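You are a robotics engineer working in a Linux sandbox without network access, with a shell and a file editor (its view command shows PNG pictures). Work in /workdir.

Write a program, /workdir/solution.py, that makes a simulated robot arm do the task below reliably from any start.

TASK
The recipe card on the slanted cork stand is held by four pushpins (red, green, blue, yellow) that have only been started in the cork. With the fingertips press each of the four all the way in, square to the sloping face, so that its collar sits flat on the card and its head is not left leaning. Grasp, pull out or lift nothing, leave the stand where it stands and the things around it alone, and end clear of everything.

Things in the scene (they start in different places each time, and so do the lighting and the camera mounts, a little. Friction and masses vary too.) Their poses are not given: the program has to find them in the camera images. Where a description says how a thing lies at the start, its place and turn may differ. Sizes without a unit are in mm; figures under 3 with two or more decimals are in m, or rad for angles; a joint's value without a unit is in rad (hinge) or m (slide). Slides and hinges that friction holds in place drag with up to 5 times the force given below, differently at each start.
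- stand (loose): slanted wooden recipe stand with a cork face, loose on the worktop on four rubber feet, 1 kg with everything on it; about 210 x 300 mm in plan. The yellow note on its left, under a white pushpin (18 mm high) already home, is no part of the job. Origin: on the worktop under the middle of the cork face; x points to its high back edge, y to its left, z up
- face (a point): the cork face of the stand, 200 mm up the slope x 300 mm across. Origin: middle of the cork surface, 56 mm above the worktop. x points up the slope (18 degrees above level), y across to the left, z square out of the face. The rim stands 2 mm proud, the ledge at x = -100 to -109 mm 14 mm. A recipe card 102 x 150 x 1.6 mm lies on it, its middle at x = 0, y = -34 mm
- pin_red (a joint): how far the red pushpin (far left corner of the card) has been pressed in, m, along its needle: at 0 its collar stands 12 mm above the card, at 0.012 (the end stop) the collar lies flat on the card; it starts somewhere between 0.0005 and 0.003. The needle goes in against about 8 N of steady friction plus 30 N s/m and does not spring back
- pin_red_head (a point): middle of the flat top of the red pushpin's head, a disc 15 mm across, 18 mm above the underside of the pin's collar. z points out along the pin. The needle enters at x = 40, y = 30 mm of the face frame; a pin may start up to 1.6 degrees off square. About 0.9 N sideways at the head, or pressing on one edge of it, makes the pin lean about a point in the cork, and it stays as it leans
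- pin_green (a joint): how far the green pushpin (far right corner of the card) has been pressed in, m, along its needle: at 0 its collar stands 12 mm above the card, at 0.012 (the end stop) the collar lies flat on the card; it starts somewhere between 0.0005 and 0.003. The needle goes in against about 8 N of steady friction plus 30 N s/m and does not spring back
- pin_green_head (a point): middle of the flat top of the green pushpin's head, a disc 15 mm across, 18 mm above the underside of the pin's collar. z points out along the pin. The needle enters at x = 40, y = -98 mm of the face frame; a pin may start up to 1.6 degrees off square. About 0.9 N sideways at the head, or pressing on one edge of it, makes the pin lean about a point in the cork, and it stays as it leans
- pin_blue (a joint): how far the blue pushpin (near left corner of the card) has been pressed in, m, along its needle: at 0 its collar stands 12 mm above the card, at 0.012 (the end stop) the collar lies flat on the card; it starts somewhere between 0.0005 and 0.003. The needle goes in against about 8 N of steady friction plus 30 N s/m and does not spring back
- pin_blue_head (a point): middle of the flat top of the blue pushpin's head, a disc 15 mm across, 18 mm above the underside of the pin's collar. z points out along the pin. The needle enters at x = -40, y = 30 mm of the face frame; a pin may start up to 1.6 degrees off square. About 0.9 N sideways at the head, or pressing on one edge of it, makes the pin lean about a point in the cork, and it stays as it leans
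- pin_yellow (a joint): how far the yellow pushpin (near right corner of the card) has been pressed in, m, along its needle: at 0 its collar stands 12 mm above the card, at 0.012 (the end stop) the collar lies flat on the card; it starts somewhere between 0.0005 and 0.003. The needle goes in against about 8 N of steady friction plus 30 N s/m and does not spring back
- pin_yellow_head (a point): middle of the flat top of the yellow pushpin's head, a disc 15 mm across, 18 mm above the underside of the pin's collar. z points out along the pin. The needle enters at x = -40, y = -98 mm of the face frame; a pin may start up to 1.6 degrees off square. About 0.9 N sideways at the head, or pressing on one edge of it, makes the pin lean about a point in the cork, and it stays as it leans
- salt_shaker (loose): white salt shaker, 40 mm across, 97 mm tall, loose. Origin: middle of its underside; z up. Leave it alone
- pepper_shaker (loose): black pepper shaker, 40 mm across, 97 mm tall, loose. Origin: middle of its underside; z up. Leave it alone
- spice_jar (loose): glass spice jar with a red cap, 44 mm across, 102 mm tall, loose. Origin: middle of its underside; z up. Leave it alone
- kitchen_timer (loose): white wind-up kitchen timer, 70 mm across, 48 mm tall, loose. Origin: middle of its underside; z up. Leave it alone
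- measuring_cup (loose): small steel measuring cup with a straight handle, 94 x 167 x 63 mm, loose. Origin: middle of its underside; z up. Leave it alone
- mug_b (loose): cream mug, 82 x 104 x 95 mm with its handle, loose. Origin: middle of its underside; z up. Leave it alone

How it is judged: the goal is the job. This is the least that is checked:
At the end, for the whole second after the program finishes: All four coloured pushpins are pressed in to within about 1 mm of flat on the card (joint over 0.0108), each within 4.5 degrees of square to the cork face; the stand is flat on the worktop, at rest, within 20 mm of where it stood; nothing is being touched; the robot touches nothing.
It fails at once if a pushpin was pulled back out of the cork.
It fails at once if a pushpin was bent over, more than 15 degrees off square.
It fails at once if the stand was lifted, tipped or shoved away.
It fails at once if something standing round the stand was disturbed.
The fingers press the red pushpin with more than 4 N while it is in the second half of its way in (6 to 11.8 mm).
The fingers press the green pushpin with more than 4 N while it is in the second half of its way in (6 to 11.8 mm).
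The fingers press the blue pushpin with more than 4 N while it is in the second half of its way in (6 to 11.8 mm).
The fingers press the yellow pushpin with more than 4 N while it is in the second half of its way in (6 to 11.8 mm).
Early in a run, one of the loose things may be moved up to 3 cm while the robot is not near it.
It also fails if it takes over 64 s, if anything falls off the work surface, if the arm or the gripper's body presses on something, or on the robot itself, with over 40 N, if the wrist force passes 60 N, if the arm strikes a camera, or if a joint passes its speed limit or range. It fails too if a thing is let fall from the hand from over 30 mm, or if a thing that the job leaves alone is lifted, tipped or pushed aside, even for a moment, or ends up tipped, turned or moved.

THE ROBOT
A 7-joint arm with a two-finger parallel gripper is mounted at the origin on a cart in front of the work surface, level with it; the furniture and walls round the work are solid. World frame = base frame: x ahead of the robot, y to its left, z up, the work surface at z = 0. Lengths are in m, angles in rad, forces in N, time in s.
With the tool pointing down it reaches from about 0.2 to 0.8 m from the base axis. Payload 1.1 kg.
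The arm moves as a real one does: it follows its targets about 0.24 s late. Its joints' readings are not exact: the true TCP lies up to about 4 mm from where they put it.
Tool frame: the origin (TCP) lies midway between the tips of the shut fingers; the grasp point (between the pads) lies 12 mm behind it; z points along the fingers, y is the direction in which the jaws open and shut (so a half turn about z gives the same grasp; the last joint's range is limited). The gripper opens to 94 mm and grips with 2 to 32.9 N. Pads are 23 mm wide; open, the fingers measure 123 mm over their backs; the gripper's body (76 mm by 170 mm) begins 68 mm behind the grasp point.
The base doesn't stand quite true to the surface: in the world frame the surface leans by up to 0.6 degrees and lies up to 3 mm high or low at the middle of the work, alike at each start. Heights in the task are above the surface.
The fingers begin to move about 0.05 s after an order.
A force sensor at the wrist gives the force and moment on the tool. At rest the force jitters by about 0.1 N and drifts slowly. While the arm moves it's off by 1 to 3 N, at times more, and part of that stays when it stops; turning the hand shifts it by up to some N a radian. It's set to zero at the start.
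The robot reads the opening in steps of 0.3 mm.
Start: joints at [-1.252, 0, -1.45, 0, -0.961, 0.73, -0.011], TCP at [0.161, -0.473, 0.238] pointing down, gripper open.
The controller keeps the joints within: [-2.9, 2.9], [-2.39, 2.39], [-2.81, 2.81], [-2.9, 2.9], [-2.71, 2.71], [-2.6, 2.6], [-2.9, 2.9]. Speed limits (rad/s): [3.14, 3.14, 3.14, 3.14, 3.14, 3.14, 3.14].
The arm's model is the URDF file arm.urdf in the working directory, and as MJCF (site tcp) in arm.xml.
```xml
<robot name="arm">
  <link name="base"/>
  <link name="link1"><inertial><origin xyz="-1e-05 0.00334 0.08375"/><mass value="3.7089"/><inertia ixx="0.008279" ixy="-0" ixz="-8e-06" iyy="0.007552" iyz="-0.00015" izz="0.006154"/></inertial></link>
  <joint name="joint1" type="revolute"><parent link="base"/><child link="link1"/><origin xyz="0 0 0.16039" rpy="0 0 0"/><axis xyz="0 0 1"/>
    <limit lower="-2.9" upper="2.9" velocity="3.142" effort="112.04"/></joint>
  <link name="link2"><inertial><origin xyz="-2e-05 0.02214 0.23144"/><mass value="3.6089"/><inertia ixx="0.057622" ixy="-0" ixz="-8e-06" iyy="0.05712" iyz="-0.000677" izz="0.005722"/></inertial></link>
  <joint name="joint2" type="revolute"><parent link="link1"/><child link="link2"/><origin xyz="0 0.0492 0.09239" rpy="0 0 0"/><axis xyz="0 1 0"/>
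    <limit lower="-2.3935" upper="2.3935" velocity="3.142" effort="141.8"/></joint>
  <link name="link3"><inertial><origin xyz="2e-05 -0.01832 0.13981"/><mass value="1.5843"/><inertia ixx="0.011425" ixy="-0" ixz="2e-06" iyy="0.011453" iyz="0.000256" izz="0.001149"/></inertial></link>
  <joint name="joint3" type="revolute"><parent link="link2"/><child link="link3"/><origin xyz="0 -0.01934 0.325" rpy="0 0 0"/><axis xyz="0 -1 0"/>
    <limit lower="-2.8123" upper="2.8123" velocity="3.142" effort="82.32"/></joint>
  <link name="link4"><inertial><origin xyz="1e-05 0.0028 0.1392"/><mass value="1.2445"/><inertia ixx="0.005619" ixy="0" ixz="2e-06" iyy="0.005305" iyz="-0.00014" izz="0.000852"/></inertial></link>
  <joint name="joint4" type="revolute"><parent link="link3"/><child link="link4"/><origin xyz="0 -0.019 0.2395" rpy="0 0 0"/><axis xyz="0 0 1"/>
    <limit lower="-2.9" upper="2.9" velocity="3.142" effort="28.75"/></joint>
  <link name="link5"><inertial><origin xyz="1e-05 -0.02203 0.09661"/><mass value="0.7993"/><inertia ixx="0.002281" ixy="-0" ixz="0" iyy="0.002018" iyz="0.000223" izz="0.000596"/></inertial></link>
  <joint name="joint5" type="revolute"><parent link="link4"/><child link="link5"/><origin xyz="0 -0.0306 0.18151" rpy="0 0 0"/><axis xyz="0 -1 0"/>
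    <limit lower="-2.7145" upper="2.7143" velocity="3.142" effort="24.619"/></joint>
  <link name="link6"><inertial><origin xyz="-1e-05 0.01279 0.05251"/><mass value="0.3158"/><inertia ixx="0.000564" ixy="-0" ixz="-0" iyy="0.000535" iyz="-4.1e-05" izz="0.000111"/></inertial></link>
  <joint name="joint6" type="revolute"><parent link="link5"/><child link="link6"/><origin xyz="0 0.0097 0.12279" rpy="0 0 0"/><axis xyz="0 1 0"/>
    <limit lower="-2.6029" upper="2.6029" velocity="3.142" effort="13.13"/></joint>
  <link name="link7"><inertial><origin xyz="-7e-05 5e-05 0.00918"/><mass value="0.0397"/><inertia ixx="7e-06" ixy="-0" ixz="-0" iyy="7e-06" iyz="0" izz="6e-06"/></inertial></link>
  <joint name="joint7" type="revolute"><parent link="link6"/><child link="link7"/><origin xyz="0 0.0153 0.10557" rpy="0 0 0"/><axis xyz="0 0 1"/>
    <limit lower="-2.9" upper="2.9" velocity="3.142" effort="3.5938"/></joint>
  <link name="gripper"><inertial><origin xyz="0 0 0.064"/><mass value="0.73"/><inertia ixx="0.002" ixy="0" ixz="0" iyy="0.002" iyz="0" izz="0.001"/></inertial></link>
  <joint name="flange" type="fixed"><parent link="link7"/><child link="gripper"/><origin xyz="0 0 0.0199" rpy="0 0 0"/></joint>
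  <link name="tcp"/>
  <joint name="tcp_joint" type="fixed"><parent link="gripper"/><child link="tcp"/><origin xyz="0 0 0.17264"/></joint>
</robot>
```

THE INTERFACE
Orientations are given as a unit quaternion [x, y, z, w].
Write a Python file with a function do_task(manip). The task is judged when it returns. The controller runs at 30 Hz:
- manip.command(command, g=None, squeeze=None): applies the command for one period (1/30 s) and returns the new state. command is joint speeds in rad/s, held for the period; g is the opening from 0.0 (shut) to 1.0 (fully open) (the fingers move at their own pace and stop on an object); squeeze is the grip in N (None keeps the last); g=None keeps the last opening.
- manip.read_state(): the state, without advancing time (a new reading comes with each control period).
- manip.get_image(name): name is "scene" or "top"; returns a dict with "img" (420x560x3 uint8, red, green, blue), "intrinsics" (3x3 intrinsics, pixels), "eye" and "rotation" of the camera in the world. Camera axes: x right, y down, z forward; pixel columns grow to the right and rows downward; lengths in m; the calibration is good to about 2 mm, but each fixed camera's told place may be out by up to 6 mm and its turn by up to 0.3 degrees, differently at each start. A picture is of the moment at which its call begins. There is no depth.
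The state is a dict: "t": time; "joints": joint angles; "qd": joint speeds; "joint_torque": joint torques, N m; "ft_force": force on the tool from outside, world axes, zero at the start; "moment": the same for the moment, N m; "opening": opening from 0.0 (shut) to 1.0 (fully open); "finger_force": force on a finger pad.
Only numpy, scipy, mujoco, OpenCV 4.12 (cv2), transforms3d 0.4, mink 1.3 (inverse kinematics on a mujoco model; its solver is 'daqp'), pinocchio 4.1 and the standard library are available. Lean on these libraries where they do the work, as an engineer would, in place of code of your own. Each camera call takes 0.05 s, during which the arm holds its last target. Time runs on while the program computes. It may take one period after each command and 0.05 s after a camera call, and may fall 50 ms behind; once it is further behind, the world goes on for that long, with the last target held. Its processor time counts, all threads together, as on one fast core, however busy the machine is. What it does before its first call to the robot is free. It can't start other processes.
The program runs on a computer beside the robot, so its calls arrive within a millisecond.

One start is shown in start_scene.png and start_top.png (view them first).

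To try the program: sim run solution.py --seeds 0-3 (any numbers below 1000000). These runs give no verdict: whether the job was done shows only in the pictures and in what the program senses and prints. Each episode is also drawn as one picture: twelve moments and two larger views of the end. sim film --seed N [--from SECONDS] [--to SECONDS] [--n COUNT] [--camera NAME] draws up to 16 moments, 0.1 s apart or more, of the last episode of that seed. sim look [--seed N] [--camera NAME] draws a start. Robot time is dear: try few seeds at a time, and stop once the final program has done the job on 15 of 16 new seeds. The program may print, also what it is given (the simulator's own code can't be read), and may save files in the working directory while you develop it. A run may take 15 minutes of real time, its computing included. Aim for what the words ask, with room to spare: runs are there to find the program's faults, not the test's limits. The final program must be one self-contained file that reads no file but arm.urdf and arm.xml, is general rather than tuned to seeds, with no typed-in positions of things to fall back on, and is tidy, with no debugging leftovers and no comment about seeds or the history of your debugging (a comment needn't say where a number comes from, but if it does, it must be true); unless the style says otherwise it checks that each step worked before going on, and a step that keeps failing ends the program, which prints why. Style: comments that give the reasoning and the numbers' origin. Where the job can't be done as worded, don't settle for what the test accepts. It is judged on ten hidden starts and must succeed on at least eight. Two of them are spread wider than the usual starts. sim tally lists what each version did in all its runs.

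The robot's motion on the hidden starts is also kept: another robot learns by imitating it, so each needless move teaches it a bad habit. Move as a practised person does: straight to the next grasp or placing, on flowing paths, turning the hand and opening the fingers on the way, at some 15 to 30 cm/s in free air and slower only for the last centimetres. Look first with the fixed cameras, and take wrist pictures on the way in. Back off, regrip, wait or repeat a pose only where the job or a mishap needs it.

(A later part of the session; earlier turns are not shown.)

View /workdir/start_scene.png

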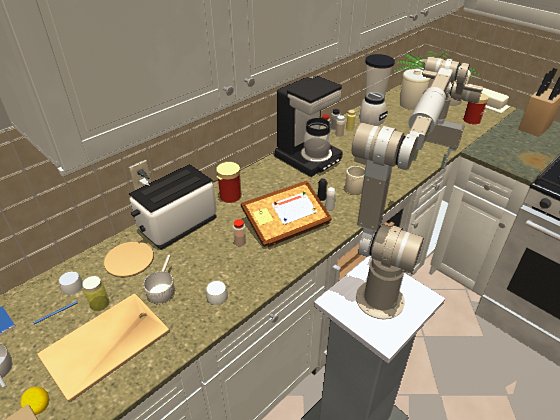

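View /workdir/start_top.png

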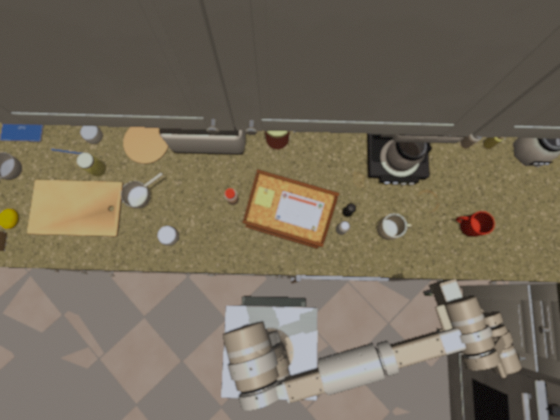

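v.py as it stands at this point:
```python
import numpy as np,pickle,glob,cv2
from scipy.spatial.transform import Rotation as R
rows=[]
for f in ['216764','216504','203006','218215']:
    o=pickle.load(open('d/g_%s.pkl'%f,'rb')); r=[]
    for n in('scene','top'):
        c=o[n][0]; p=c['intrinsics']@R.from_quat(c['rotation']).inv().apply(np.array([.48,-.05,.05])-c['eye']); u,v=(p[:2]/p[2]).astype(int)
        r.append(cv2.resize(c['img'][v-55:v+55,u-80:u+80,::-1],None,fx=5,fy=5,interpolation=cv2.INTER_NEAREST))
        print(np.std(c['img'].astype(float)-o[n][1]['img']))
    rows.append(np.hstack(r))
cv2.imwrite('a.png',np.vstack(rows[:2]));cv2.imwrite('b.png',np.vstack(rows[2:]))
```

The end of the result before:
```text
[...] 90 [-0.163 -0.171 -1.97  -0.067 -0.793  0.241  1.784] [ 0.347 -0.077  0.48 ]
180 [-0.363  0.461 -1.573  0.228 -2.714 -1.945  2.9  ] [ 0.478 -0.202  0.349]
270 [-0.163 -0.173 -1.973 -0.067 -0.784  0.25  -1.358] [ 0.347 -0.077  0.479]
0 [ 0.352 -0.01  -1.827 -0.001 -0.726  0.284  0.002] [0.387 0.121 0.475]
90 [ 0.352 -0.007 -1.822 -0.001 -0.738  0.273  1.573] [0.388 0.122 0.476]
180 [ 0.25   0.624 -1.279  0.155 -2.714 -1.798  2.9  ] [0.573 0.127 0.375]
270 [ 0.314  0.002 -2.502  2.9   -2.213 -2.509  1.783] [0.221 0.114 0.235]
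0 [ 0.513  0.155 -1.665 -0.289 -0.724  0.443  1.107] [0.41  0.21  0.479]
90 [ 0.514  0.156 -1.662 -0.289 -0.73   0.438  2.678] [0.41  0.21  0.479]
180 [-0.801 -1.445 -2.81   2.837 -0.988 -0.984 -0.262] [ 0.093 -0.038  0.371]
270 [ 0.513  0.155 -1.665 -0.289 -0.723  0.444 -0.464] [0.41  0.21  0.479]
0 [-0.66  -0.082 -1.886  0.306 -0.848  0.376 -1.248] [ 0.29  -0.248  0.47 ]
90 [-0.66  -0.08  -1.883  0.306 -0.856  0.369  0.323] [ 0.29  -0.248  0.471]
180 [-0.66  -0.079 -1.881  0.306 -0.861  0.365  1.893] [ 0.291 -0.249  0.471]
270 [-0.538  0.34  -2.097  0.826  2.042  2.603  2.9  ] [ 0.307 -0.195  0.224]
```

```bash
cd /workdir; cat >> arm.py <<'E'
class Arm:
    def __init__(s,m):
        s.k=Kin();s.m=m;s.s=m.read_state();s.q=s.s['joints'].copy();s.p,s.R=s.k.fk(s.q);s.log=[]
    def step(s,p,R,g=0.):
        q=s.k.ik(p,R,s.q);s.s=s.m.command((q-s.q)/DT,g=g,squeeze=30);s.q=q;s.p=p;s.R=R
        s.log.append(dict(s.s,cmd=p,qc=q,p=s.k.fk(s.s['joints'])[0]))
    def move(s,p,R,T,g=0.):
        p0,R0=s.p,s.R;rv=Rotation.from_matrix(R@R0.T).as_rotvec();n=int(T/DT)
        for i in range(1,n+1):
            u=i/n;u=u*u*(3-2*u);s.step(p0+u*(p-p0),Rotation.from_rotvec(u*rv).as_matrix()@R0,g)
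    def hold(s,T,g=0.): s.move(s.p,s.R,T,g)
E
cat per.py arm.py > e1.py; cat >> e1.py <<'E'
import pickle
def do_task(m):
    a=Arm(m);shots=[]
    def snap(): shots.append(dict(q=a.s['joints'],scene=m.get_image('scene'),top=m.get_image('top')))
    snap();v=View(shots[0]['top']);x=fit(v,coarse(v)[1:]);F=frame(x[2]);O=np.r_[x[:2],.056];R=F@np.diag([-1,1,-1])
    a.move(O+F@[-.04,-.1,.16],R,2.5);a.hold(.6);snap()
    a.move(O+F@[0,-.034,.05],R,1);a.hold(.6);snap()
    a.move(O+F@[-.03,-.01,.045],R,.7);a.hold(.6);snap()
    a.move(a.p,R@Rotation.from_euler('z',1.57).as_matrix(),1.3);a.hold(.6);snap()
    a.move(O+F@[0,-.034,.02],R,1.3);a.hold(.8);snap()
    f0=a.s['ft_force']
    for i in range(150):
        a.step(a.p-F[:,2]*.008*DT,R)
        if (a.s['ft_force']-f0)@F[:,2]>4:break
    a.hold(1.5);snap()
    a.move(a.p+F[:,2]*.04,R,1.5);a.hold(1)
    pickle.dump(dict(shots=shots,log=a.log,F=F,O=O),open('d/e1_%d.pkl'%(v.eye[0]*1e6),'wb'))
E
sim run e1.py --seeds 0-1; ls pics; python3 -c "import matplotlib"
cat > v.py <<'E'
exec(open('per.py').read());exec(open('arm.py').read())
import pickle
k=Kin();rows=[]
for f in ['216764','216504']:
    o=pickle.load(open('d/e1_%s.pkl'%f,'rb'))
    for n in('scene','top'):
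        r=[]
        for s in o['shots'][1:]:
            v=View(s[n]);p,R=k.fk(s['q']);uv=v.project(p);u,w=uv.astype(int);Z=5
            im=cv2.resize(s[n]['img'][w-45:w+30,u-32:u+32,::-1],None,fx=Z,fy=Z,interpolation=0)
            cv2.circle(im,np.int32((uv-[u-32,w-45]+.5)*Z),2,(255,0,255),-1);r.append(im)
        rows.append(np.hstack(r))
cv2.imwrite('a.png',np.vstack(rows))
E
python3 v.py
```

View /workdir/a.png

```text
seed 0: ran (18.97 s, 0.31 s of it while the program computed)
  peaks (forces smoothed over 0.04 s; joint_speed as a share of its limit): {'wrist_N': 23.16, 'joint_speed': 0.59}
seed 1: ran (19.07 s, 0.34 s of it while the program computed)
  peaks (forces smoothed over 0.04 s; joint_speed as a share of its limit): {'wrist_N': 21.74, 'joint_speed': 0.58}
seed 0 drawn, picture: /workdir/pics/film_6_0.png
seed 1 drawn, picture: /workdir/pics/film_6_1.png
2 run
film_6_0.png
film_6_1.png
Traceback (most recent call last):
  File "<string>", line 1, in <module>
    import matplotlib
ModuleNotFoundError: No module named 'matplotlib'
```

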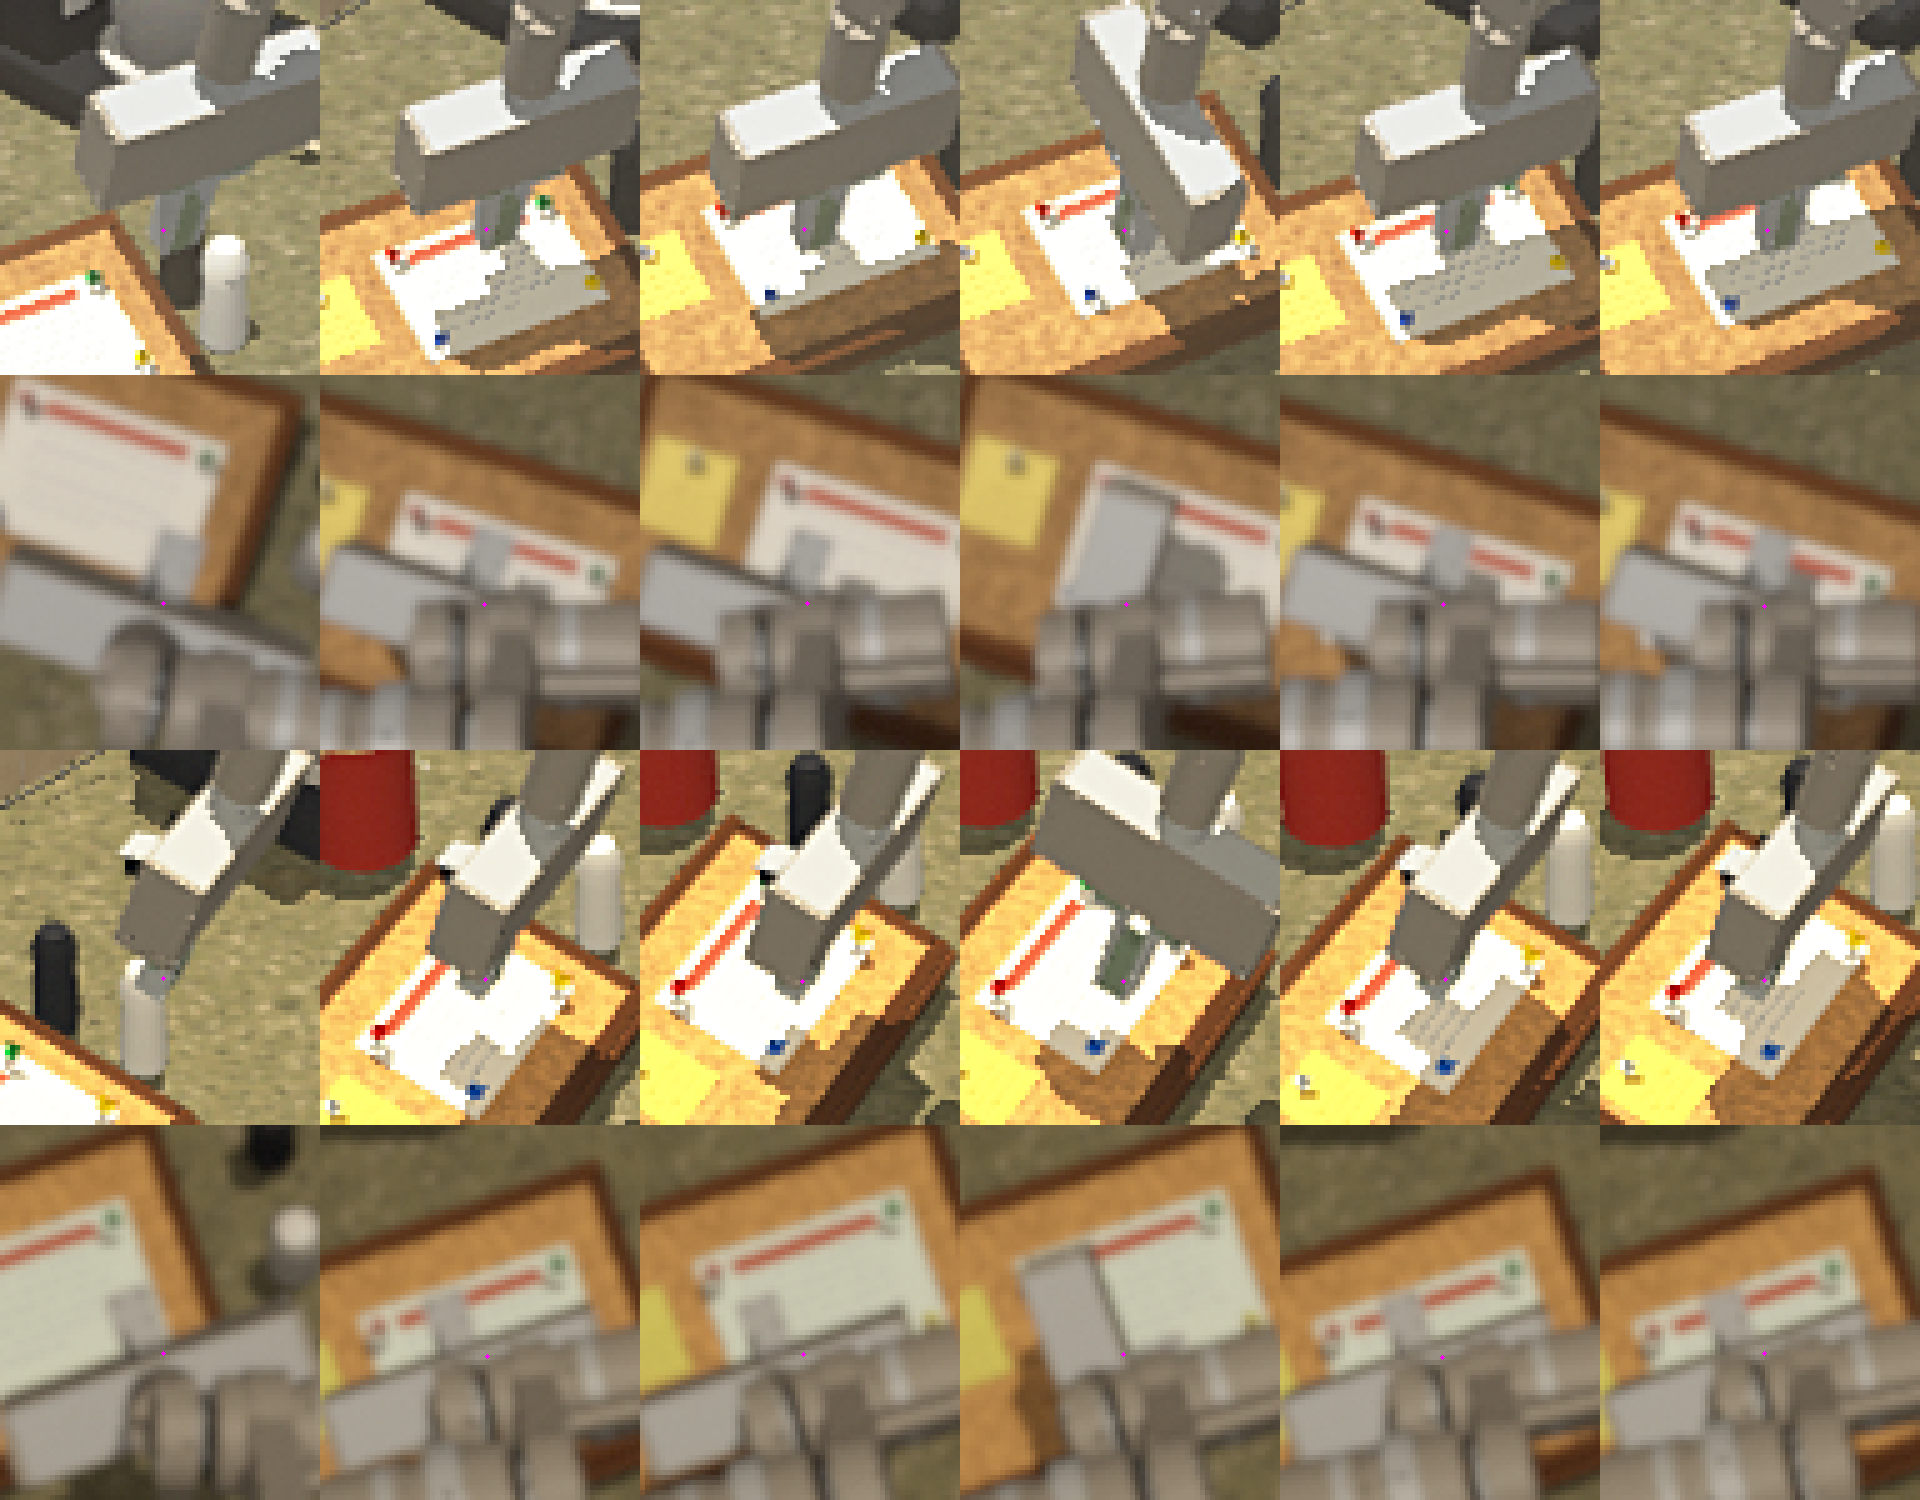

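```bash
cd /workdir; cat > l.py <<'E'
import pickle,numpy as np
np.set_printoptions(precision=2,suppress=True,linewidth=170,floatmode='fixed',sign=' ')
o=pickle.load(open('d/e1_216764.pkl','rb'));F,O=o['F'],o['O']
for i,s in enumerate(o['log']):
    if (s['t']>11.5 and i%3==0) or i%12==0: print('%.2f'%s['t'],(s['cmd']-O)@F*1e3,(s['p']-O)@F*1e3,s['ft_force']@F,s['moment']@F*100,'%.3f'%s['opening'])
E
python3 l.py
```

View /workdir/pics/film_6_0.png

```text
0.44 [-105.94 -535.99  225.43] [-105.98 -536.22  225.46] [-0.12 -0.07  0.08] [ 0.00 -0.13 -0.25] 0.999
0.84 [-100.72 -501.45  220.24] [-105.19 -529.06  225.90] [-0.35 -1.01  0.28] [-2.70  3.20  0.21] 0.261
1.24 [ -88.87 -423.13  208.49] [ -95.45 -472.55  217.28] [-1.92  0.19  0.18] [-0.78  5.28 -0.14] 0.006
1.64 [ -73.65 -322.47  193.39] [ -81.32 -384.05  204.23] [-0.01  0.01  2.31] [-0.29  9.86 -0.72] 0.006
2.04 [ -58.29 -220.93  178.15] [ -64.89 -281.10  188.47] [-0.91  0.08 -0.85] [-0.90 17.96 -2.11] 0.006
2.44 [ -46.04 -139.93  165.99] [ -51.97 -184.53  173.85] [-3.51 -0.07 -1.34] [-3.05 23.03 -1.84] 0.006
2.84 [ -40.14 -100.91  160.14] [ -44.78 -118.81  164.00] [-3.05 -2.10 -0.02] [-6.34 28.04 -2.30] 0.006
3.24 [ -40.00 -100.00  160.00] [ -39.28 -100.54  162.73] [-2.86 -2.26 -0.25] [-7.78 28.71 -1.56] 0.006
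3.74 [-38.06 -96.79 154.65] [-39.16 -99.92 160.78] [-3.52 -2.36 -0.20] [-8.09 29.92 -2.55] 0.006
4.14 [-18.00 -63.70  99.51] [-29.09 -84.54 134.36] [-2.70 -3.90 -0.87] [-8.41 29.13 -2.85] 0.006
4.54 [ -0.51 -34.84  51.40] [-14.03 -50.76  72.00] [-3.11 -0.54 -1.51] [-6.05 30.33 -2.34] 0.006
4.94 [  0.00 -34.00  50.00] [ -1.50 -35.02  50.96] [-2.74 -1.72 -0.06] [-6.61 28.93 -2.34] 0.006
5.44 [ -2.85 -31.72  49.52] [  0.81 -33.84  50.73] [-3.44 -2.35 -0.08] [-9.08 29.82 -2.06] 0.006
5.84 [-25.71 -13.43  45.72] [ -8.85 -22.71  48.39] [-2.51 -2.45 -1.01] [-6.49 27.64 -2.14] 0.006
6.24 [-30.00 -10.00  45.00] [-27.28 -10.53  46.02] [-3.33 -2.30 -0.20] [-7.36 28.52 -1.54] 0.006
6.74 [-30.00 -10.00  45.00] [-29.04  -9.81  45.64] [-3.06 -1.94 -0.23] [-6.67 28.77 -1.52] 0.006
7.14 [-30.00 -10.00  45.00] [-29.30  -9.86  45.59] [-2.78 -1.08  1.33] [-5.05 27.82 -1.33] 0.006
7.54 [-30.00 -10.00  45.00] [-30.49 -10.32  45.44] [-0.89  0.71 -0.76] [  0.06  20.81   0.16] 0.006
7.94 [-30.00 -10.00  45.00] [-30.47 -10.21  45.47] [ 1.43  0.22  0.75] [-0.91 11.16  0.46] 0.006
8.34 [-30.00 -10.00  45.00] [-30.12 -10.01  45.52] [ 2.75 -0.97  0.64] [-2.39  7.88  0.19] 0.006
8.84 [-29.12 -10.71  44.26] [-29.21  -9.60  45.67] [ 2.61 -0.51 -0.16] [-1.86  8.36 -0.76] 0.006
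9.24 [-19.00 -18.80  35.83] [-27.75 -11.97  43.01] [ 1.45  0.37 -0.77] [ 1.06 11.51 -0.30] 0.006
9.64 [ -5.81 -29.35  24.84] [-17.33 -22.66  31.80] [ 1.85 -1.19 -0.18] [-1.19 20.34 -0.35] 0.006
10.04 [  0.00 -34.00  20.00] [ -6.64 -31.28  22.77] [-3.42 -0.50 -0.70] [-5.16 28.18 -1.63] 0.006
10.44 [  0.00 -34.00  20.00] [ -1.39 -33.06  20.98] [-3.51 -1.49 -0.06] [-6.94 28.74 -2.52] 0.006
10.94 [  0.00 -34.00  19.73] [  0.76 -33.98  20.58] [-3.14 -2.01 -0.16] [-7.48 29.17 -1.89] 0.006
11.34 [  0.00 -34.00  16.53] [  1.23 -33.77  19.15] [-3.61 -2.10 -0.36] [-7.89 30.09 -2.25] 0.006
11.54 [  0.00 -34.00  14.93] [  1.60 -33.64  17.84] [-3.38 -2.26 -0.62] [-7.00 29.30 -2.05] 0.006
11.64 [  0.00 -34.00  14.13] [  1.78 -33.56  17.17] [-3.17 -2.27  0.29] [-7.67 29.67 -1.99] 0.006
11.74 [  0.00 -34.00  13.33] [  1.98 -33.50  16.50] [-2.86 -2.45 -0.30] [-7.13 28.53 -3.17] 0.006
11.84 [  0.00 -34.00  12.53] [  2.17 -33.43  15.82] [-3.19 -2.30 -0.21] [-7.39 28.73 -2.14] 0.006
11.94 [  0.00 -34.00  11.73] [  2.35 -33.37  15.13] [-2.75 -1.85 -0.52] [-6.98 28.25 -1.46] 0.006
12.04 [  0.00 -34.00  10.93] [  2.53 -33.31  14.44] [-3.14 -2.18 -0.53] [-7.26 29.29 -1.81] 0.006
12.14 [  0.00 -34.00  10.13] [  2.71 -33.24  13.75] [-2.92 -2.04 -0.55] [-7.79 28.49 -2.00] 0.006
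12.24 [  0.00 -34.00   9.33] [  2.87 -33.18  13.05] [-3.17 -1.80 -0.42] [-8.14 28.23 -2.09] 0.006
12.34 [  0.00 -34.00   8.53] [  3.01 -33.12  12.31] [-3.03 -1.66  0.09] [-7.26 27.25 -2.03] 0.006
12.44 [  0.00 -34.00   7.73] [  1.97 -33.33  10.93] [-3.72 -1.86  0.21] [-7.01 29.23 -1.67] 0.006
12.54 [  0.00 -34.00   6.93] [  1.31 -33.46   9.73] [-3.06 -1.60 -0.13] [-7.07 28.35 -2.43] 0.006
12.64 [  0.00 -34.00   6.13] [  1.10 -33.48   8.79] [-3.23 -1.82 -0.01] [-7.04 28.39 -2.01] 0.006
12.74 [  0.00 -34.00   5.33] [  0.99 -33.48   7.92] [-3.01 -2.06  0.02] [-7.43 27.73 -2.14] 0.006
12.84 [  0.00 -34.00   4.53] [  0.92 -33.46   7.09] [-3.14 -1.86 -0.01] [-6.59 27.48 -1.88] 0.006
12.94 [  0.00 -34.00   3.73] [  0.87 -33.45   6.26] [-2.92 -2.11 -0.18] [-7.73 28.39 -1.07] 0.006
13.04 [  0.00 -34.00   2.93] [  0.84 -33.43   5.45] [-2.64 -2.13  0.00] [-7.93 28.42 -1.97] 0.006
13.14 [  0.00 -34.00   2.13] [  0.82 -33.41   4.64] [-2.69 -2.24 -0.09] [-8.14 28.36 -1.89] 0.006
13.24 [  0.00 -34.00   1.33] [  0.80 -33.39   3.83] [-3.09 -2.03 -0.26] [-7.94 28.40 -2.07] 0.006
13.34 [  0.00 -34.00   0.53] [  0.79 -33.36   3.03] [-3.04 -2.24 -0.12] [-9.54 29.10 -2.01] 0.006
13.44 [  0.00 -34.00  -0.27] [  0.78 -33.34   2.23] [-3.59 -1.94  0.23] [-8.41 30.12 -2.28] 0.006
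13.54 [  0.00 -34.00  -1.07] [  0.77 -33.31   1.42] [-3.63 -1.81  0.10] [-7.79 29.84 -2.14] 0.006
13.64 [  0.00 -34.00  -1.33] [  0.78 -33.32   1.26] [-4.98 -2.72 13.10] [-15.09  69.39  -1.16] 0.006
13.74 [  0.00 -34.00  -1.33] [  0.79 -33.32   1.22] [-5.75 -2.93 18.55] [-19.06  88.68  -1.53] 0.006
13.84 [  0.00 -34.00  -1.33] [  0.79 -33.32   1.20] [-6.22 -3.10 20.85] [-22.52  98.30  -1.14] 0.006
13.94 [  0.00 -34.00  -1.33] [  0.79 -33.32   1.20] [-6.50 -3.14 22.01] [-23.52 102.43  -1.72] 0.006
14.04 [  0.00 -34.00  -1.33] [  0.79 -33.32   1.19] [-6.59 -3.09 22.46] [-23.42 105.39  -1.70] 0.006
14.14 [  0.00 -34.00  -1.33] [  0.79 -33.32   1.19] [-6.59 -3.16 22.53] [-23.67 106.16  -1.12] 0.006
14.24 [  0.00 -34.00  -1.33] [  0.79 -33.32   1.19] [-6.56 -3.13 22.81] [-24.53 106.09  -2.06] 0.006
14.34 [  0.00 -34.00  -1.33] [  0.79 -33.32   1.19] [-6.67 -3.23 22.82] [-23.48 107.20  -1.04] 0.006
14.44 [  0.00 -34.00  -1.33] [  0.79 -33.32   1.19] [-6.60 -3.17 22.82] [-23.96 107.26  -1.10] 0.006
14.54 [  0.00 -34.00  -1.33] [  0.79 -33.32   1.19] [-6.62 -3.24 22.83] [-24.16 106.59  -1.55] 0.006
14.64 [  0.00 -34.00  -1.33] [  0.79 -33.32   1.19] [-6.65 -3.30 22.76] [-24.06 106.99  -1.28] 0.006
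14.74 [  0.00 -34.00  -1.33] [  0.79 -33.32   1.19] [-6.65 -3.22 22.70] [-24.97 106.63  -0.95] 0.006
14.84 [  0.00 -34.00  -1.33] [  0.79 -33.32   1.19] [-6.64 -3.29 22.81] [-24.48 107.00  -1.43] 0.006
14.94 [  0.00 -34.00  -1.33] [  0.80 -33.32   1.19] [-6.63 -3.33 22.83] [-24.06 106.66  -0.98] 0.006
15.04 [  0.00 -34.00  -1.33] [  0.79 -33.32   1.19] [-6.72 -3.23 22.79] [-24.10 106.51  -0.33] 0.006
15.24 [  0.00 -34.00  -1.10] [  0.80 -33.31   1.19] [-6.57 -3.14 22.81] [-24.02 106.88  -1.43] 0.006
15.34 [  0.00 -34.00   0.04] [  0.79 -33.32   1.19] [-6.70 -3.24 22.84] [-24.17 106.78  -0.36] 0.006
15.44 [  0.00 -34.00   2.01] [  0.80 -33.32   1.19] [-6.70 -3.24 22.90] [-24.38 106.95  -1.09] 0.006
15.54 [  0.00 -34.00   4.67] [  0.79 -33.32   1.19] [-6.62 -3.22 22.86] [-24.55 106.40  -1.53] 0.006
15.64 [  0.00 -34.00   7.87] [  0.80 -33.32   1.20] [-6.48 -3.25 22.10] [-23.95 106.34  -0.59] 0.006
15.74 [  0.00 -34.00  11.48] [  0.92 -33.34   1.55] [-2.66 -2.02 -0.16] [-9.49 29.47 -2.41] 0.006
15.84 [  0.00 -34.00  15.35] [ -0.32 -34.06   3.60] [-3.28 -1.64 -0.46] [-8.20 30.16 -2.01] 0.006
15.94 [  0.00 -34.00  19.33] [ -1.09 -34.89   7.54] [-3.30 -1.57 -0.56] [-6.64 28.72 -1.96] 0.006
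16.04 [  0.00 -34.00  23.30] [ -1.48 -35.63  11.79] [-2.36 -2.32 -0.21] [-7.64 28.14 -1.51] 0.006
16.14 [  0.00 -34.00  27.09] [ -2.11 -36.40  15.73] [-3.05 -1.80 -0.75] [-7.46 28.79 -1.55] 0.006
16.24 [  0.00 -34.00  30.58] [ -1.24 -36.81  20.33] [-2.65 -2.27 -0.68] [-7.16 29.11 -1.75] 0.006
16.34 [  0.00 -34.00  33.62] [  0.19 -36.48  25.09] [-2.66 -2.45 -0.23] [-8.34 29.25 -2.37] 0.006
16.44 [  0.00 -34.00  36.06] [  0.76 -35.62  29.19] [-3.67 -2.95 -0.28] [-6.88 27.56 -2.29] 0.006
16.54 [  0.00 -34.00  37.77] [  0.94 -34.97  32.56] [-3.42 -1.92 -0.42] [-6.31 28.04 -1.71] 0.006
16.64 [  0.00 -34.00  38.61] [  1.01 -34.58  35.25] [-3.24 -1.75 -0.18] [-7.22 29.12 -1.99] 0.006
16.74 [  0.00 -34.00  38.67] [  1.07 -34.38  37.19] [-3.35 -1.79 -0.27] [-7.86 29.11 -2.22] 0.006
16.84 [  0.00 -34.00  38.67] [  1.07 -34.30  38.30] [-2.96 -1.86 -0.57] [-7.84 28.82 -1.42] 0.006
16.94 [  0.00 -34.00  38.67] [  1.01 -34.29  38.81] [-3.10 -2.27 -0.62] [-7.95 28.68 -1.32] 0.006
17.04 [  0.00 -34.00  38.67] [  0.96 -34.30  39.03] [-3.03 -2.36 -0.23] [-7.59 28.15 -1.70] 0.006
17.14 [  0.00 -34.00  38.67] [  0.97 -34.32  39.14] [-3.01 -1.95 -0.31] [-7.63 27.89 -1.35] 0.006
17.24 [  0.00 -34.00  38.67] [  0.99 -34.32  39.21] [-3.00 -2.11 -0.38] [-7.45 28.32 -1.30] 0.006
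17.34 [  0.00 -34.00  38.67] [  1.01 -34.32  39.26] [-3.03 -2.15 -0.44] [-7.63 28.35 -2.38] 0.006
17.44 [  0.00 -34.00  38.67] [  1.02 -34.31  39.28] [-3.09 -2.25 -0.52] [-7.62 28.31 -1.89] 0.006
17.54 [  0.00 -34.00  38.67] [  1.04 -34.32  39.30] [-3.01 -2.22 -0.39] [-8.01 28.39 -1.34] 0.006
17.64 [  0.00 -34.00  38.67] [  1.04 -34.32  39.31] [-3.04 -2.24 -0.53] [-7.97 28.78 -2.10] 0.006
```

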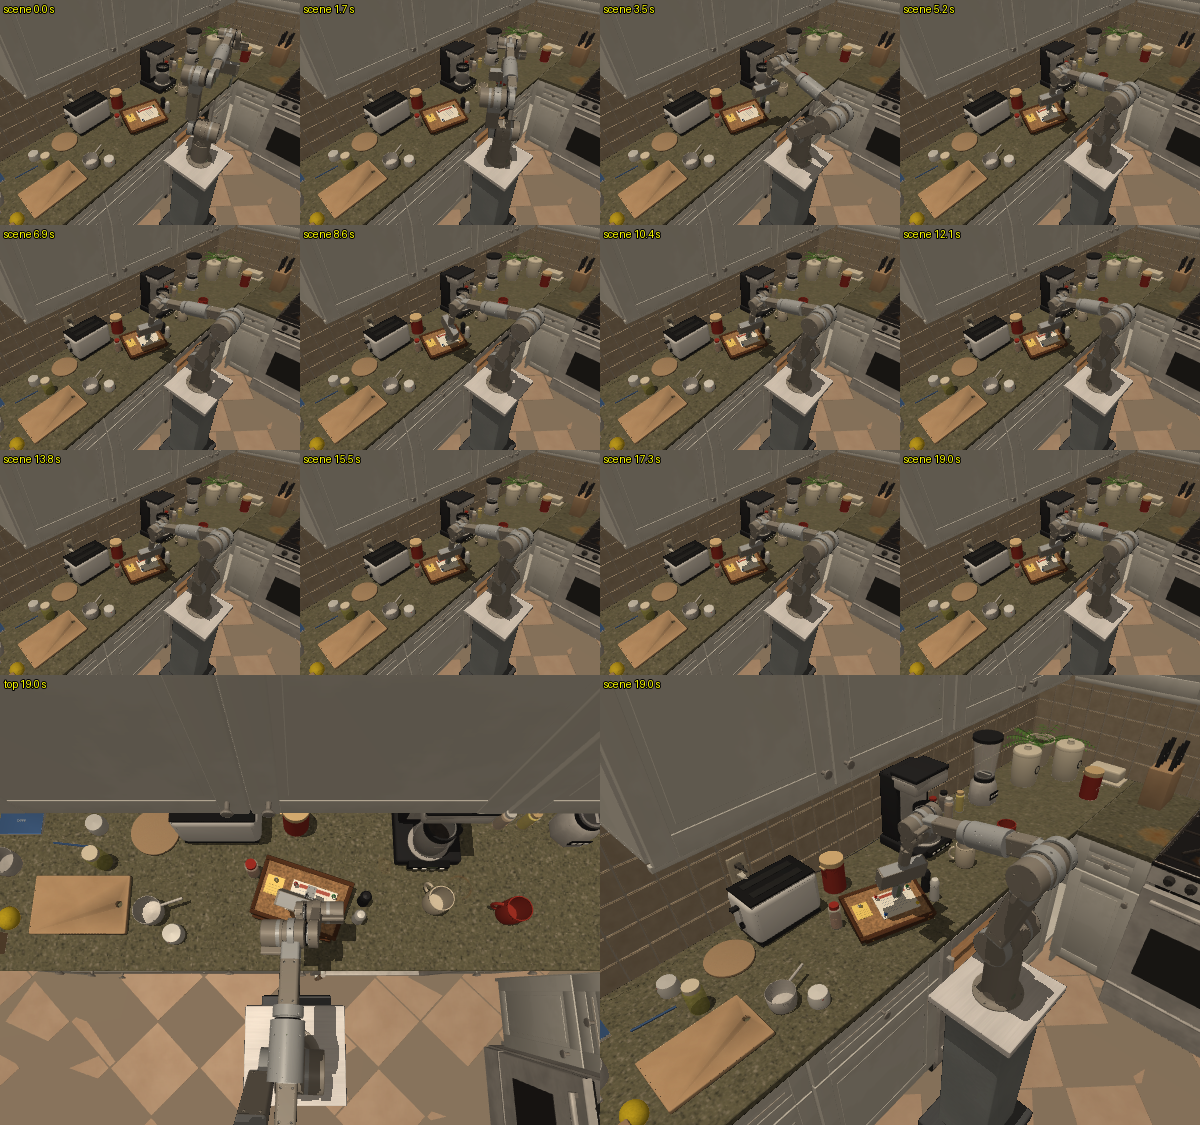

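```bash
cd /workdir; cat > l.py <<'E'
import pickle,numpy as np
np.set_printoptions(linewidth=190,formatter={'float':'{:6.1f}'.format})
for f in('216764','216504'):
  o=pickle.load(open('d/e1_%s.pkl'%f,'rb'));F,O=o['F'],o['O'];L=o['log'];q0=[s for s in L if s['t']>10.5][0]['qc']
  for i,s in enumerate(L):
    if s['t']>9.7 and i%5==0 and not 14<s['t']<15.4: print('%.2f'%s['t'],(s['qc']-q0)*1e3,(s['joints']-q0)*1e3,(s['p']-O)@F*1e3,s['joint_torque'][:3])
E
python3 l.py
```

```text
9.84 [   4.2   -5.0   -2.6   -1.3   -1.9    0.9   75.2] [  32.2  -36.5  -23.0  -14.6   -9.9    9.3  402.3] [ -11.2  -27.6   26.6] [  -9.4    0.4   22.0]
10.01 [   0.0   -0.0    0.0   -0.0   -0.0   -0.0    0.0] [  19.4  -21.6  -15.5  -10.8   -4.4    6.3  181.8] [  -7.2  -30.8   23.3] [  -8.9   -0.5   21.8]
10.18 [   0.0    0.0    0.0   -0.0    0.0    0.0    0.0] [  12.3  -13.3  -11.4   -8.7   -1.4    4.6   61.0] [  -5.0  -32.6   21.4] [  -8.6   -0.7   21.8]
10.34 [  -0.0    0.0    0.0   -0.0    0.0   -0.0    0.0] [   8.5   -9.2   -7.9   -5.8   -0.4    2.8   17.8] [  -3.2  -32.9   21.0] [  -9.3    0.4   22.2]
10.51 [   0.0    0.0    0.0    0.0    0.0    0.0    0.0] [   3.6   -4.2   -2.5   -2.6    0.1    1.3    4.9] [  -0.6  -33.4   20.9] [  -8.8   -0.5   21.7]
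10.68 [   0.0    0.0    0.0   -0.0    0.0   -0.0    0.0] [   1.0   -1.7   -0.3   -1.2    0.2    0.6    1.4] [   0.3  -33.9   20.6] [  -8.7   -0.4   21.9]
10.94 [  -0.1    0.6   -0.1   -0.0    0.4   -0.3    0.0] [  -0.0   -0.7    0.8   -0.4    0.2    0.2    0.2] [   0.8  -34.0   20.6] [  -8.8   -0.3   21.9]
11.11 [  -0.4    3.5   -0.7   -0.1    2.3   -1.8    0.1] [  -0.1   -0.1    0.9   -0.2    0.6   -0.2    0.1] [   0.9  -33.9   20.4] [  -8.8    0.1   21.7]
11.28 [  -0.7    6.4   -1.2   -0.2    4.3   -3.3    0.1] [  -0.3    2.0    0.9   -0.2    2.0   -1.3    0.1] [   1.1  -33.8   19.6] [  -8.8   -0.1   21.1]
11.44 [  -1.0    9.3   -1.7   -0.4    6.3   -4.7    0.2] [  -0.6    4.7    0.9   -0.2    3.8   -2.7    0.1] [   1.4  -33.7   18.5] [  -8.8   -0.2   20.1]
11.61 [  -1.3   12.2   -2.2   -0.5    8.2   -6.2    0.2] [  -0.9    7.6    0.9   -0.2    5.7   -4.1    0.1] [   1.7  -33.6   17.4] [  -8.8   -0.3   18.6]
11.78 [  -1.6   15.1   -2.7   -0.6   10.2   -7.7    0.3] [  -1.2   10.5    0.9   -0.2    7.7   -5.6    0.1] [   2.0  -33.5   16.3] [  -8.8   -0.3   16.8]
11.94 [  -1.9   18.1   -3.2   -0.7   12.2   -9.2    0.4] [  -1.5   13.4    0.9   -0.2    9.6   -7.1    0.1] [   2.3  -33.4   15.1] [  -8.8   -0.4   14.5]
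12.11 [  -2.3   21.0   -3.6   -0.8   14.1  -10.6    0.4] [  -1.8   16.3    0.9   -0.2   11.6   -8.6    0.1] [   2.6  -33.3   14.0] [  -8.8   -0.4   11.9]
12.28 [  -2.6   24.0   -4.1   -0.9   16.1  -12.1    0.5] [  -2.1   19.3    0.9   -0.2   13.6  -10.0    0.1] [   2.9  -33.2   12.8] [  -8.8   -0.5    9.0]
12.44 [  -2.9   27.0   -4.5   -1.1   18.1  -13.5    0.6] [  -2.4   22.2   -1.1   -0.2   15.5  -11.4    0.1] [   2.0  -33.3   10.9] [  -8.8   -0.5    9.6]
12.61 [  -3.2   30.0   -5.0   -1.2   20.1  -15.0    0.7] [  -2.7   25.2   -2.8   -0.2   17.5  -12.9    0.1] [   1.2  -33.5    9.1] [  -8.8   -0.6    9.5]
12.78 [  -3.5   33.0   -5.4   -1.3   22.1  -16.4    0.7] [  -3.0   28.2   -3.5   -0.2   19.5  -14.4    0.1] [   1.0  -33.5    7.6] [  -8.8   -0.6    9.4]
12.94 [  -3.8   36.0   -5.8   -1.5   24.1  -17.9    0.8] [  -3.4   31.2   -4.1   -0.2   21.5  -15.9    0.1] [   0.9  -33.5    6.3] [  -8.8   -0.7    9.4]
13.11 [  -4.1   39.1   -6.2   -1.6   26.1  -19.3    0.9] [  -3.7   34.2   -4.5   -0.2   23.5  -17.3    0.1] [   0.8  -33.4    4.9] [  -8.8   -0.7    9.4]
13.28 [  -4.4   42.1   -6.5   -1.7   28.0  -20.8    1.0] [  -4.0   37.3   -5.0   -0.2   25.5  -18.8    0.6] [   0.8  -33.4    3.6] [  -8.8   -0.8    9.4]
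13.44 [  -4.7   45.2   -6.9   -1.9   30.0  -22.2    1.0] [  -4.3   40.3   -5.3   -0.2   27.5  -20.2    0.8] [   0.8  -33.3    2.2] [  -8.7   -0.8    9.4]
13.61 [  -5.0   47.6   -7.2   -2.0   31.6  -23.4    1.1] [  -4.5   42.7   -5.4   -0.2   28.9  -20.9    0.9] [   0.8  -33.3    1.3] [  -9.1    2.5    9.1]
13.78 [  -5.0   47.6   -7.2   -2.0   31.6  -23.4    1.1] [  -4.5   43.0   -5.2   -0.2   29.1  -20.7    0.9] [   0.8  -33.3    1.2] [  -9.4    5.6    8.8]
13.94 [  -5.0   47.6   -7.2   -2.0   31.6  -23.4    1.1] [  -4.5   43.1   -5.2   -0.2   29.1  -20.7    0.9] [   0.8  -33.3    1.2] [  -9.4    6.3    8.7]
15.54 [  -3.6   33.9   -5.5   -1.4   22.7  -16.9    0.7] [  -4.5   43.1   -5.2   -0.2   29.1  -20.6    0.9] [   0.8  -33.3    1.2] [  -8.4   -5.6    9.5]
15.71 [  -2.3   21.4   -3.7   -0.8   14.4  -10.8    0.4] [  -4.5   42.3   -5.6   -0.2   29.2  -20.6    0.9] [   0.8  -33.3    1.4] [  -6.9  -19.5   10.8]
15.88 [  -0.8    7.2   -1.3   -0.3    4.9   -3.7    0.1] [  -4.6   33.3   -5.6   -0.2   21.7  -15.4    0.9] [  -0.7  -34.4    4.8] [  -3.7  -22.3   13.9]
16.04 [   0.8   -7.1    1.4    0.3   -4.8    3.7   -0.1] [  -4.6   15.4   -5.6   -0.2   10.7   -7.6    0.9] [  -1.5  -35.6   11.8] [   1.3  -20.1   19.3]
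16.21 [   2.3  -20.1    4.2    0.7  -13.8   10.6   -0.3] [  -4.6   -1.0   -4.0   -0.2    0.0    0.2    0.9] [  -1.8  -36.7   18.7] [   8.0  -20.0   22.5]
16.38 [   3.5  -30.6    6.7    1.1  -21.1   16.4   -0.5] [  -2.6  -15.0    2.1   -0.2   -9.2    7.3    0.9] [   0.5  -36.2   26.5] [   8.9  -19.3   21.8]
16.54 [   4.3  -37.2    8.4    1.3  -25.7   20.1   -0.6] [   1.3  -26.4    5.9   -0.2  -17.3   13.6    0.1] [   0.9  -35.0   32.6] [   8.6  -18.9   21.9]
16.71 [   4.5  -39.0    8.9    1.3  -27.0   21.1   -0.6] [   3.5  -34.4    8.3   -0.2  -22.9   18.0   -0.3] [   1.0  -34.4   36.6] [   8.5  -18.5   21.9]
16.88 [   4.5  -39.0    8.9    1.3  -27.0   21.1   -0.6] [   4.3  -38.1    9.4   -0.2  -25.6   20.2   -0.4] [   1.0  -34.3   38.5] [   8.5  -18.6   22.0]
17.04 [   4.5  -39.0    8.9    1.3  -27.0   21.1   -0.6] [   4.5  -39.1    9.7   -0.2  -26.5   20.9   -0.5] [   1.0  -34.3   39.0] [   8.6  -19.0   22.1]
17.21 [   4.5  -39.0    8.9    1.3  -27.0   21.1   -0.6] [   4.5  -39.4    9.9   -0.2  -26.7   21.1   -0.6] [   1.0  -34.3   39.2] [   8.6  -19.0   22.1]
17.38 [   4.5  -39.0    8.9    1.3  -27.0   21.1   -0.6] [   4.5  -39.5    9.9   -0.2  -26.8   21.1   -0.6] [   1.0  -34.3   39.3] [   8.6  -19.0   22.1]
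17.54 [   4.5  -39.0    8.9    1.3  -27.0   21.1   -0.6] [   4.5  -39.6    9.9   -0.2  -26.8   21.1   -0.6] [   1.0  -34.3   39.3] [   8.6  -19.0   22.1]
9.71 [   8.6  -22.1  -13.0   -3.3  -10.4   -1.7  267.0] [  33.2  -63.5  -39.0  -16.5  -32.6   -7.2  670.8] [ -15.7  -21.1   30.7] [  -9.4   -0.1   22.1]
9.88 [   2.3   -6.1   -3.6   -0.9   -2.9   -0.5   73.6] [  23.8  -40.3  -25.8  -12.9  -21.4   -6.5  393.7] [ -10.3  -25.1   26.5] [  -9.2   -1.2   22.0]
10.04 [  -0.0   -0.0   -0.0    0.0    0.0    0.0   -0.0] [  16.5  -22.1  -15.4  -10.1  -12.9   -5.2  178.0] [  -6.4  -28.3   23.1] [  -8.8   -2.2   21.8]
10.21 [  -0.0   -0.0    0.0   -0.0   -0.0    0.0   -0.0] [  12.5  -12.1   -9.5   -8.6   -8.2   -4.5   59.7] [  -4.2  -30.1   21.2] [  -8.7   -2.5   21.7]
10.38 [   0.0   -0.0   -0.0   -0.0   -0.0   -0.0    0.0] [   9.3   -7.7   -5.9   -5.7   -4.8   -2.8   17.4] [  -2.4  -30.9   20.8] [  -9.5   -1.5   22.0]
10.54 [   0.0   -0.0   -0.0   -0.0   -0.0   -0.0    0.0] [   4.0   -3.5   -1.6   -2.6   -1.8   -1.4    4.8] [  -0.2  -32.8   20.8] [  -8.8   -2.0   21.7]
10.71 [  -0.0   -0.0    0.0    0.0   -0.0    0.0   -0.0] [   1.1   -1.5    0.0   -1.2   -0.7   -0.6    1.3] [   0.4  -33.9   20.6] [  -8.7   -2.0   21.8]
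10.97 [   0.0    0.6   -0.1    0.0    0.4   -0.3   -0.0] [  -0.0   -0.7    0.8   -0.4   -0.0   -0.2    0.2] [   0.8  -34.2   20.6] [  -8.8   -1.8   21.9]
11.14 [   0.1    3.4   -0.5    0.1    2.2   -1.7   -0.0] [  -0.1   -0.1    0.9   -0.2    0.5   -0.2    0.1] [   0.9  -34.2   20.4] [  -8.7   -1.5   21.7]
11.31 [   0.3    6.3   -0.9    0.1    4.1   -3.1   -0.1] [  -0.1    2.0    0.9   -0.1    1.9   -0.2   -0.0] [   0.8  -34.2   19.5] [  -8.4   -1.8   21.2]
11.47 [   0.4    9.2   -1.3    0.1    6.0   -4.5   -0.1] [  -0.1    4.7    0.9   -0.0    3.6   -0.2   -0.0] [   0.6  -34.2   18.4] [  -8.0   -1.9   20.5]
11.64 [   0.5   12.1   -1.6    0.2    7.8   -5.9   -0.1] [  -0.1    7.5    0.9    0.0    5.4   -2.7   -0.1] [   1.2  -34.3   17.3] [  -7.5   -1.9   19.4]
11.81 [   0.6   15.0   -2.0    0.2    9.7   -7.3   -0.1] [  -0.1   10.4    0.9    0.1    7.3   -4.7   -0.1] [   1.6  -34.4   16.1] [  -6.8   -2.0   18.0]
11.97 [   0.7   17.9   -2.3    0.3   11.6   -8.7   -0.2] [  -0.1   13.3    0.9    0.1    9.2   -6.4   -0.1] [   2.0  -34.5   14.9] [  -6.1   -2.0   16.4]
12.14 [   0.8   20.9   -2.7    0.3   13.5  -10.1   -0.2] [  -0.1   16.2    0.9    0.2   11.0   -8.0   -0.1] [   2.2  -34.6   13.7] [  -5.2   -2.1   14.5]
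12.31 [   0.9   23.8   -3.0    0.4   15.3  -11.5   -0.2] [  -0.0   19.1    0.9    0.2   12.9   -9.5   -0.2] [   2.5  -34.7   12.5] [  -4.2   -2.1   12.3]
12.47 [   1.0   26.8   -3.3    0.4   17.2  -12.9   -0.3] [  -0.1   22.0    0.9    0.3   14.8  -10.9   -0.2] [   2.7  -34.7   11.3] [  -3.1   -2.2    9.9]
12.64 [   1.2   29.7   -3.6    0.5   19.1  -14.2   -0.3] [  -0.1   25.0    0.4    0.3   16.8  -12.4   -0.2] [   2.7  -34.8    9.9] [  -1.8   -2.1    9.1]
12.81 [   1.3   32.7   -3.8    0.5   21.0  -15.6   -0.3] [  -0.1   28.0   -1.8    0.3   18.5  -13.6   -0.3] [   1.3  -34.7    7.8] [  -0.5   -2.3    9.5]
12.97 [   1.4   35.7   -4.1    0.6   22.9  -17.0   -0.3] [  -0.1   30.9   -2.5    0.3   20.4  -15.1   -0.3] [   1.1  -34.8    6.3] [   1.0   -2.3    9.4]
13.14 [   1.5   38.7   -4.4    0.6   24.7  -18.3   -0.4] [  -0.1   33.9   -2.9    0.3   22.3  -16.4   -0.3] [   1.0  -34.9    5.0] [   2.5   -2.3    9.4]
13.31 [   1.6   41.7   -4.6    0.7   26.6  -19.7   -0.4] [  -0.1   36.9   -3.2    0.3   24.2  -17.8   -0.4] [   0.9  -34.9    3.6] [   4.3   -2.4    9.3]
13.47 [   1.7   44.7   -4.8    0.7   28.5  -21.1   -0.4] [  -0.1   39.9   -3.5    0.3   26.1  -19.2   -0.4] [   0.9  -35.0    2.3] [   6.1   -2.4    9.3]
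13.64 [   1.8   47.7   -5.1    0.8   30.4  -22.4   -0.5] [  -0.1   42.9   -3.7    0.3   28.0  -20.5   -0.4] [   0.9  -35.1    0.9] [   8.1   -2.5    9.4]
13.81 [   1.8   48.4   -5.1    0.8   30.8  -22.7   -0.5] [  -0.1   43.6   -3.4    0.5   28.3  -20.3   -0.5] [   0.9  -35.1    0.7] [   8.8    3.0    9.0]
13.97 [   1.8   48.4   -5.1    0.8   30.8  -22.7   -0.5] [  -0.1   43.8   -3.4    0.5   28.4  -20.2   -0.5] [   0.9  -35.1    0.7] [   8.8    4.4    8.9]
15.41 [   1.8   46.3   -5.0    0.8   29.5  -21.8   -0.5] [  -0.1   43.9   -3.3    0.5   28.5  -20.1   -0.5] [   0.9  -35.1    0.7] [   8.8    4.4    8.9]
15.57 [   1.5   38.9   -4.4    0.6   24.9  -18.5   -0.4] [  -0.1   43.9   -3.3    0.5   28.5  -20.1   -0.5] [   0.9  -35.1    0.7] [   8.6   -2.1    9.1]
15.74 [   1.1   27.6   -3.4    0.4   17.8  -13.3   -0.3] [  -0.1   43.8   -3.3    0.5   28.5  -20.1   -0.5] [   0.9  -35.1    0.7] [   8.1  -16.6    9.8]
15.91 [   0.6   14.1   -1.9    0.2    9.1   -6.8   -0.1] [  -0.1   39.9   -3.7    0.6   26.3  -18.7   -0.4] [   0.7  -34.9    2.2] [   8.1  -25.8   11.3]
16.07 [  -0.0   -0.3    0.0   -0.0   -0.2    0.1    0.0] [  -0.1   23.7   -3.7    0.6   15.2  -10.9   -0.4] [  -0.7  -34.4    8.8] [   8.4  -22.4   14.4]
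16.24 [  -0.6  -13.9    2.2   -0.2   -9.1    7.0    0.1] [  -0.1    6.3   -3.7    0.6    4.9   -3.4   -0.4] [  -1.4  -33.9   16.0] [   8.1  -21.7   19.2]
16.41 [  -1.1  -25.5    4.3   -0.4  -16.8   13.0    0.2] [  -0.1   -8.5   -2.8    0.6   -4.8    3.9   -0.4] [  -2.2  -33.4   22.4] [   7.2  -21.6   22.5]
16.57 [  -1.4  -33.9    5.9   -0.5  -22.4   17.4    0.3] [  -0.1  -21.0    2.4    0.6  -12.8   10.1   -0.4] [   0.0  -33.3   29.6] [   5.9  -20.9   21.7]
16.74 [  -1.6  -37.7    6.7   -0.5  -25.0   19.5    0.3] [  -0.1  -30.5    5.5    0.6  -19.3   15.1   -0.4] [   0.7  -33.1   34.6] [   4.4  -20.5   21.9]
16.91 [  -1.6  -37.8    6.7   -0.5  -25.1   19.5    0.3] [  -0.1  -35.9    7.0    0.6  -23.0   18.0   -0.4] [   1.0  -33.0   37.4] [   2.7  -20.3   21.9]
17.07 [  -1.6  -37.8    6.7   -0.5  -25.1   19.5    0.3] [  -0.1  -37.6    7.5    0.6  -24.3   19.1   -0.4] [   0.9  -32.9   38.3] [   1.1  -20.7   22.0]
17.24 [  -1.6  -37.8    6.7   -0.5  -25.1   19.5    0.3] [  -0.1  -38.1    7.6    0.6  -24.7   19.4    0.1] [   0.9  -32.9   38.6] [  -0.5  -20.9   22.1]
17.41 [  -1.6  -37.8    6.7   -0.5  -25.1   19.5    0.3] [  -0.1  -38.3    7.7    0.6  -24.8   19.5    0.2] [   1.0  -32.9   38.7] [  -2.1  -20.9   22.0]
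17.57 [  -1.6  -37.8    6.7   -0.5  -25.1   19.5    0.3] [  -0.1  -38.4    7.7    0.6  -24.8   19.5    0.2] [   1.0  -32.9   38.7] [  -3.7  -20.8   22.0]
17.74 [  -1.6  -37.8    6.7   -0.5  -25.1   19.5    0.3] [  -0.1  -38.4    7.7    0.6  -24.8   19.5    0.2] [   1.0  -32.9   38.8] [  -5.4  -20.9   22.1]
```

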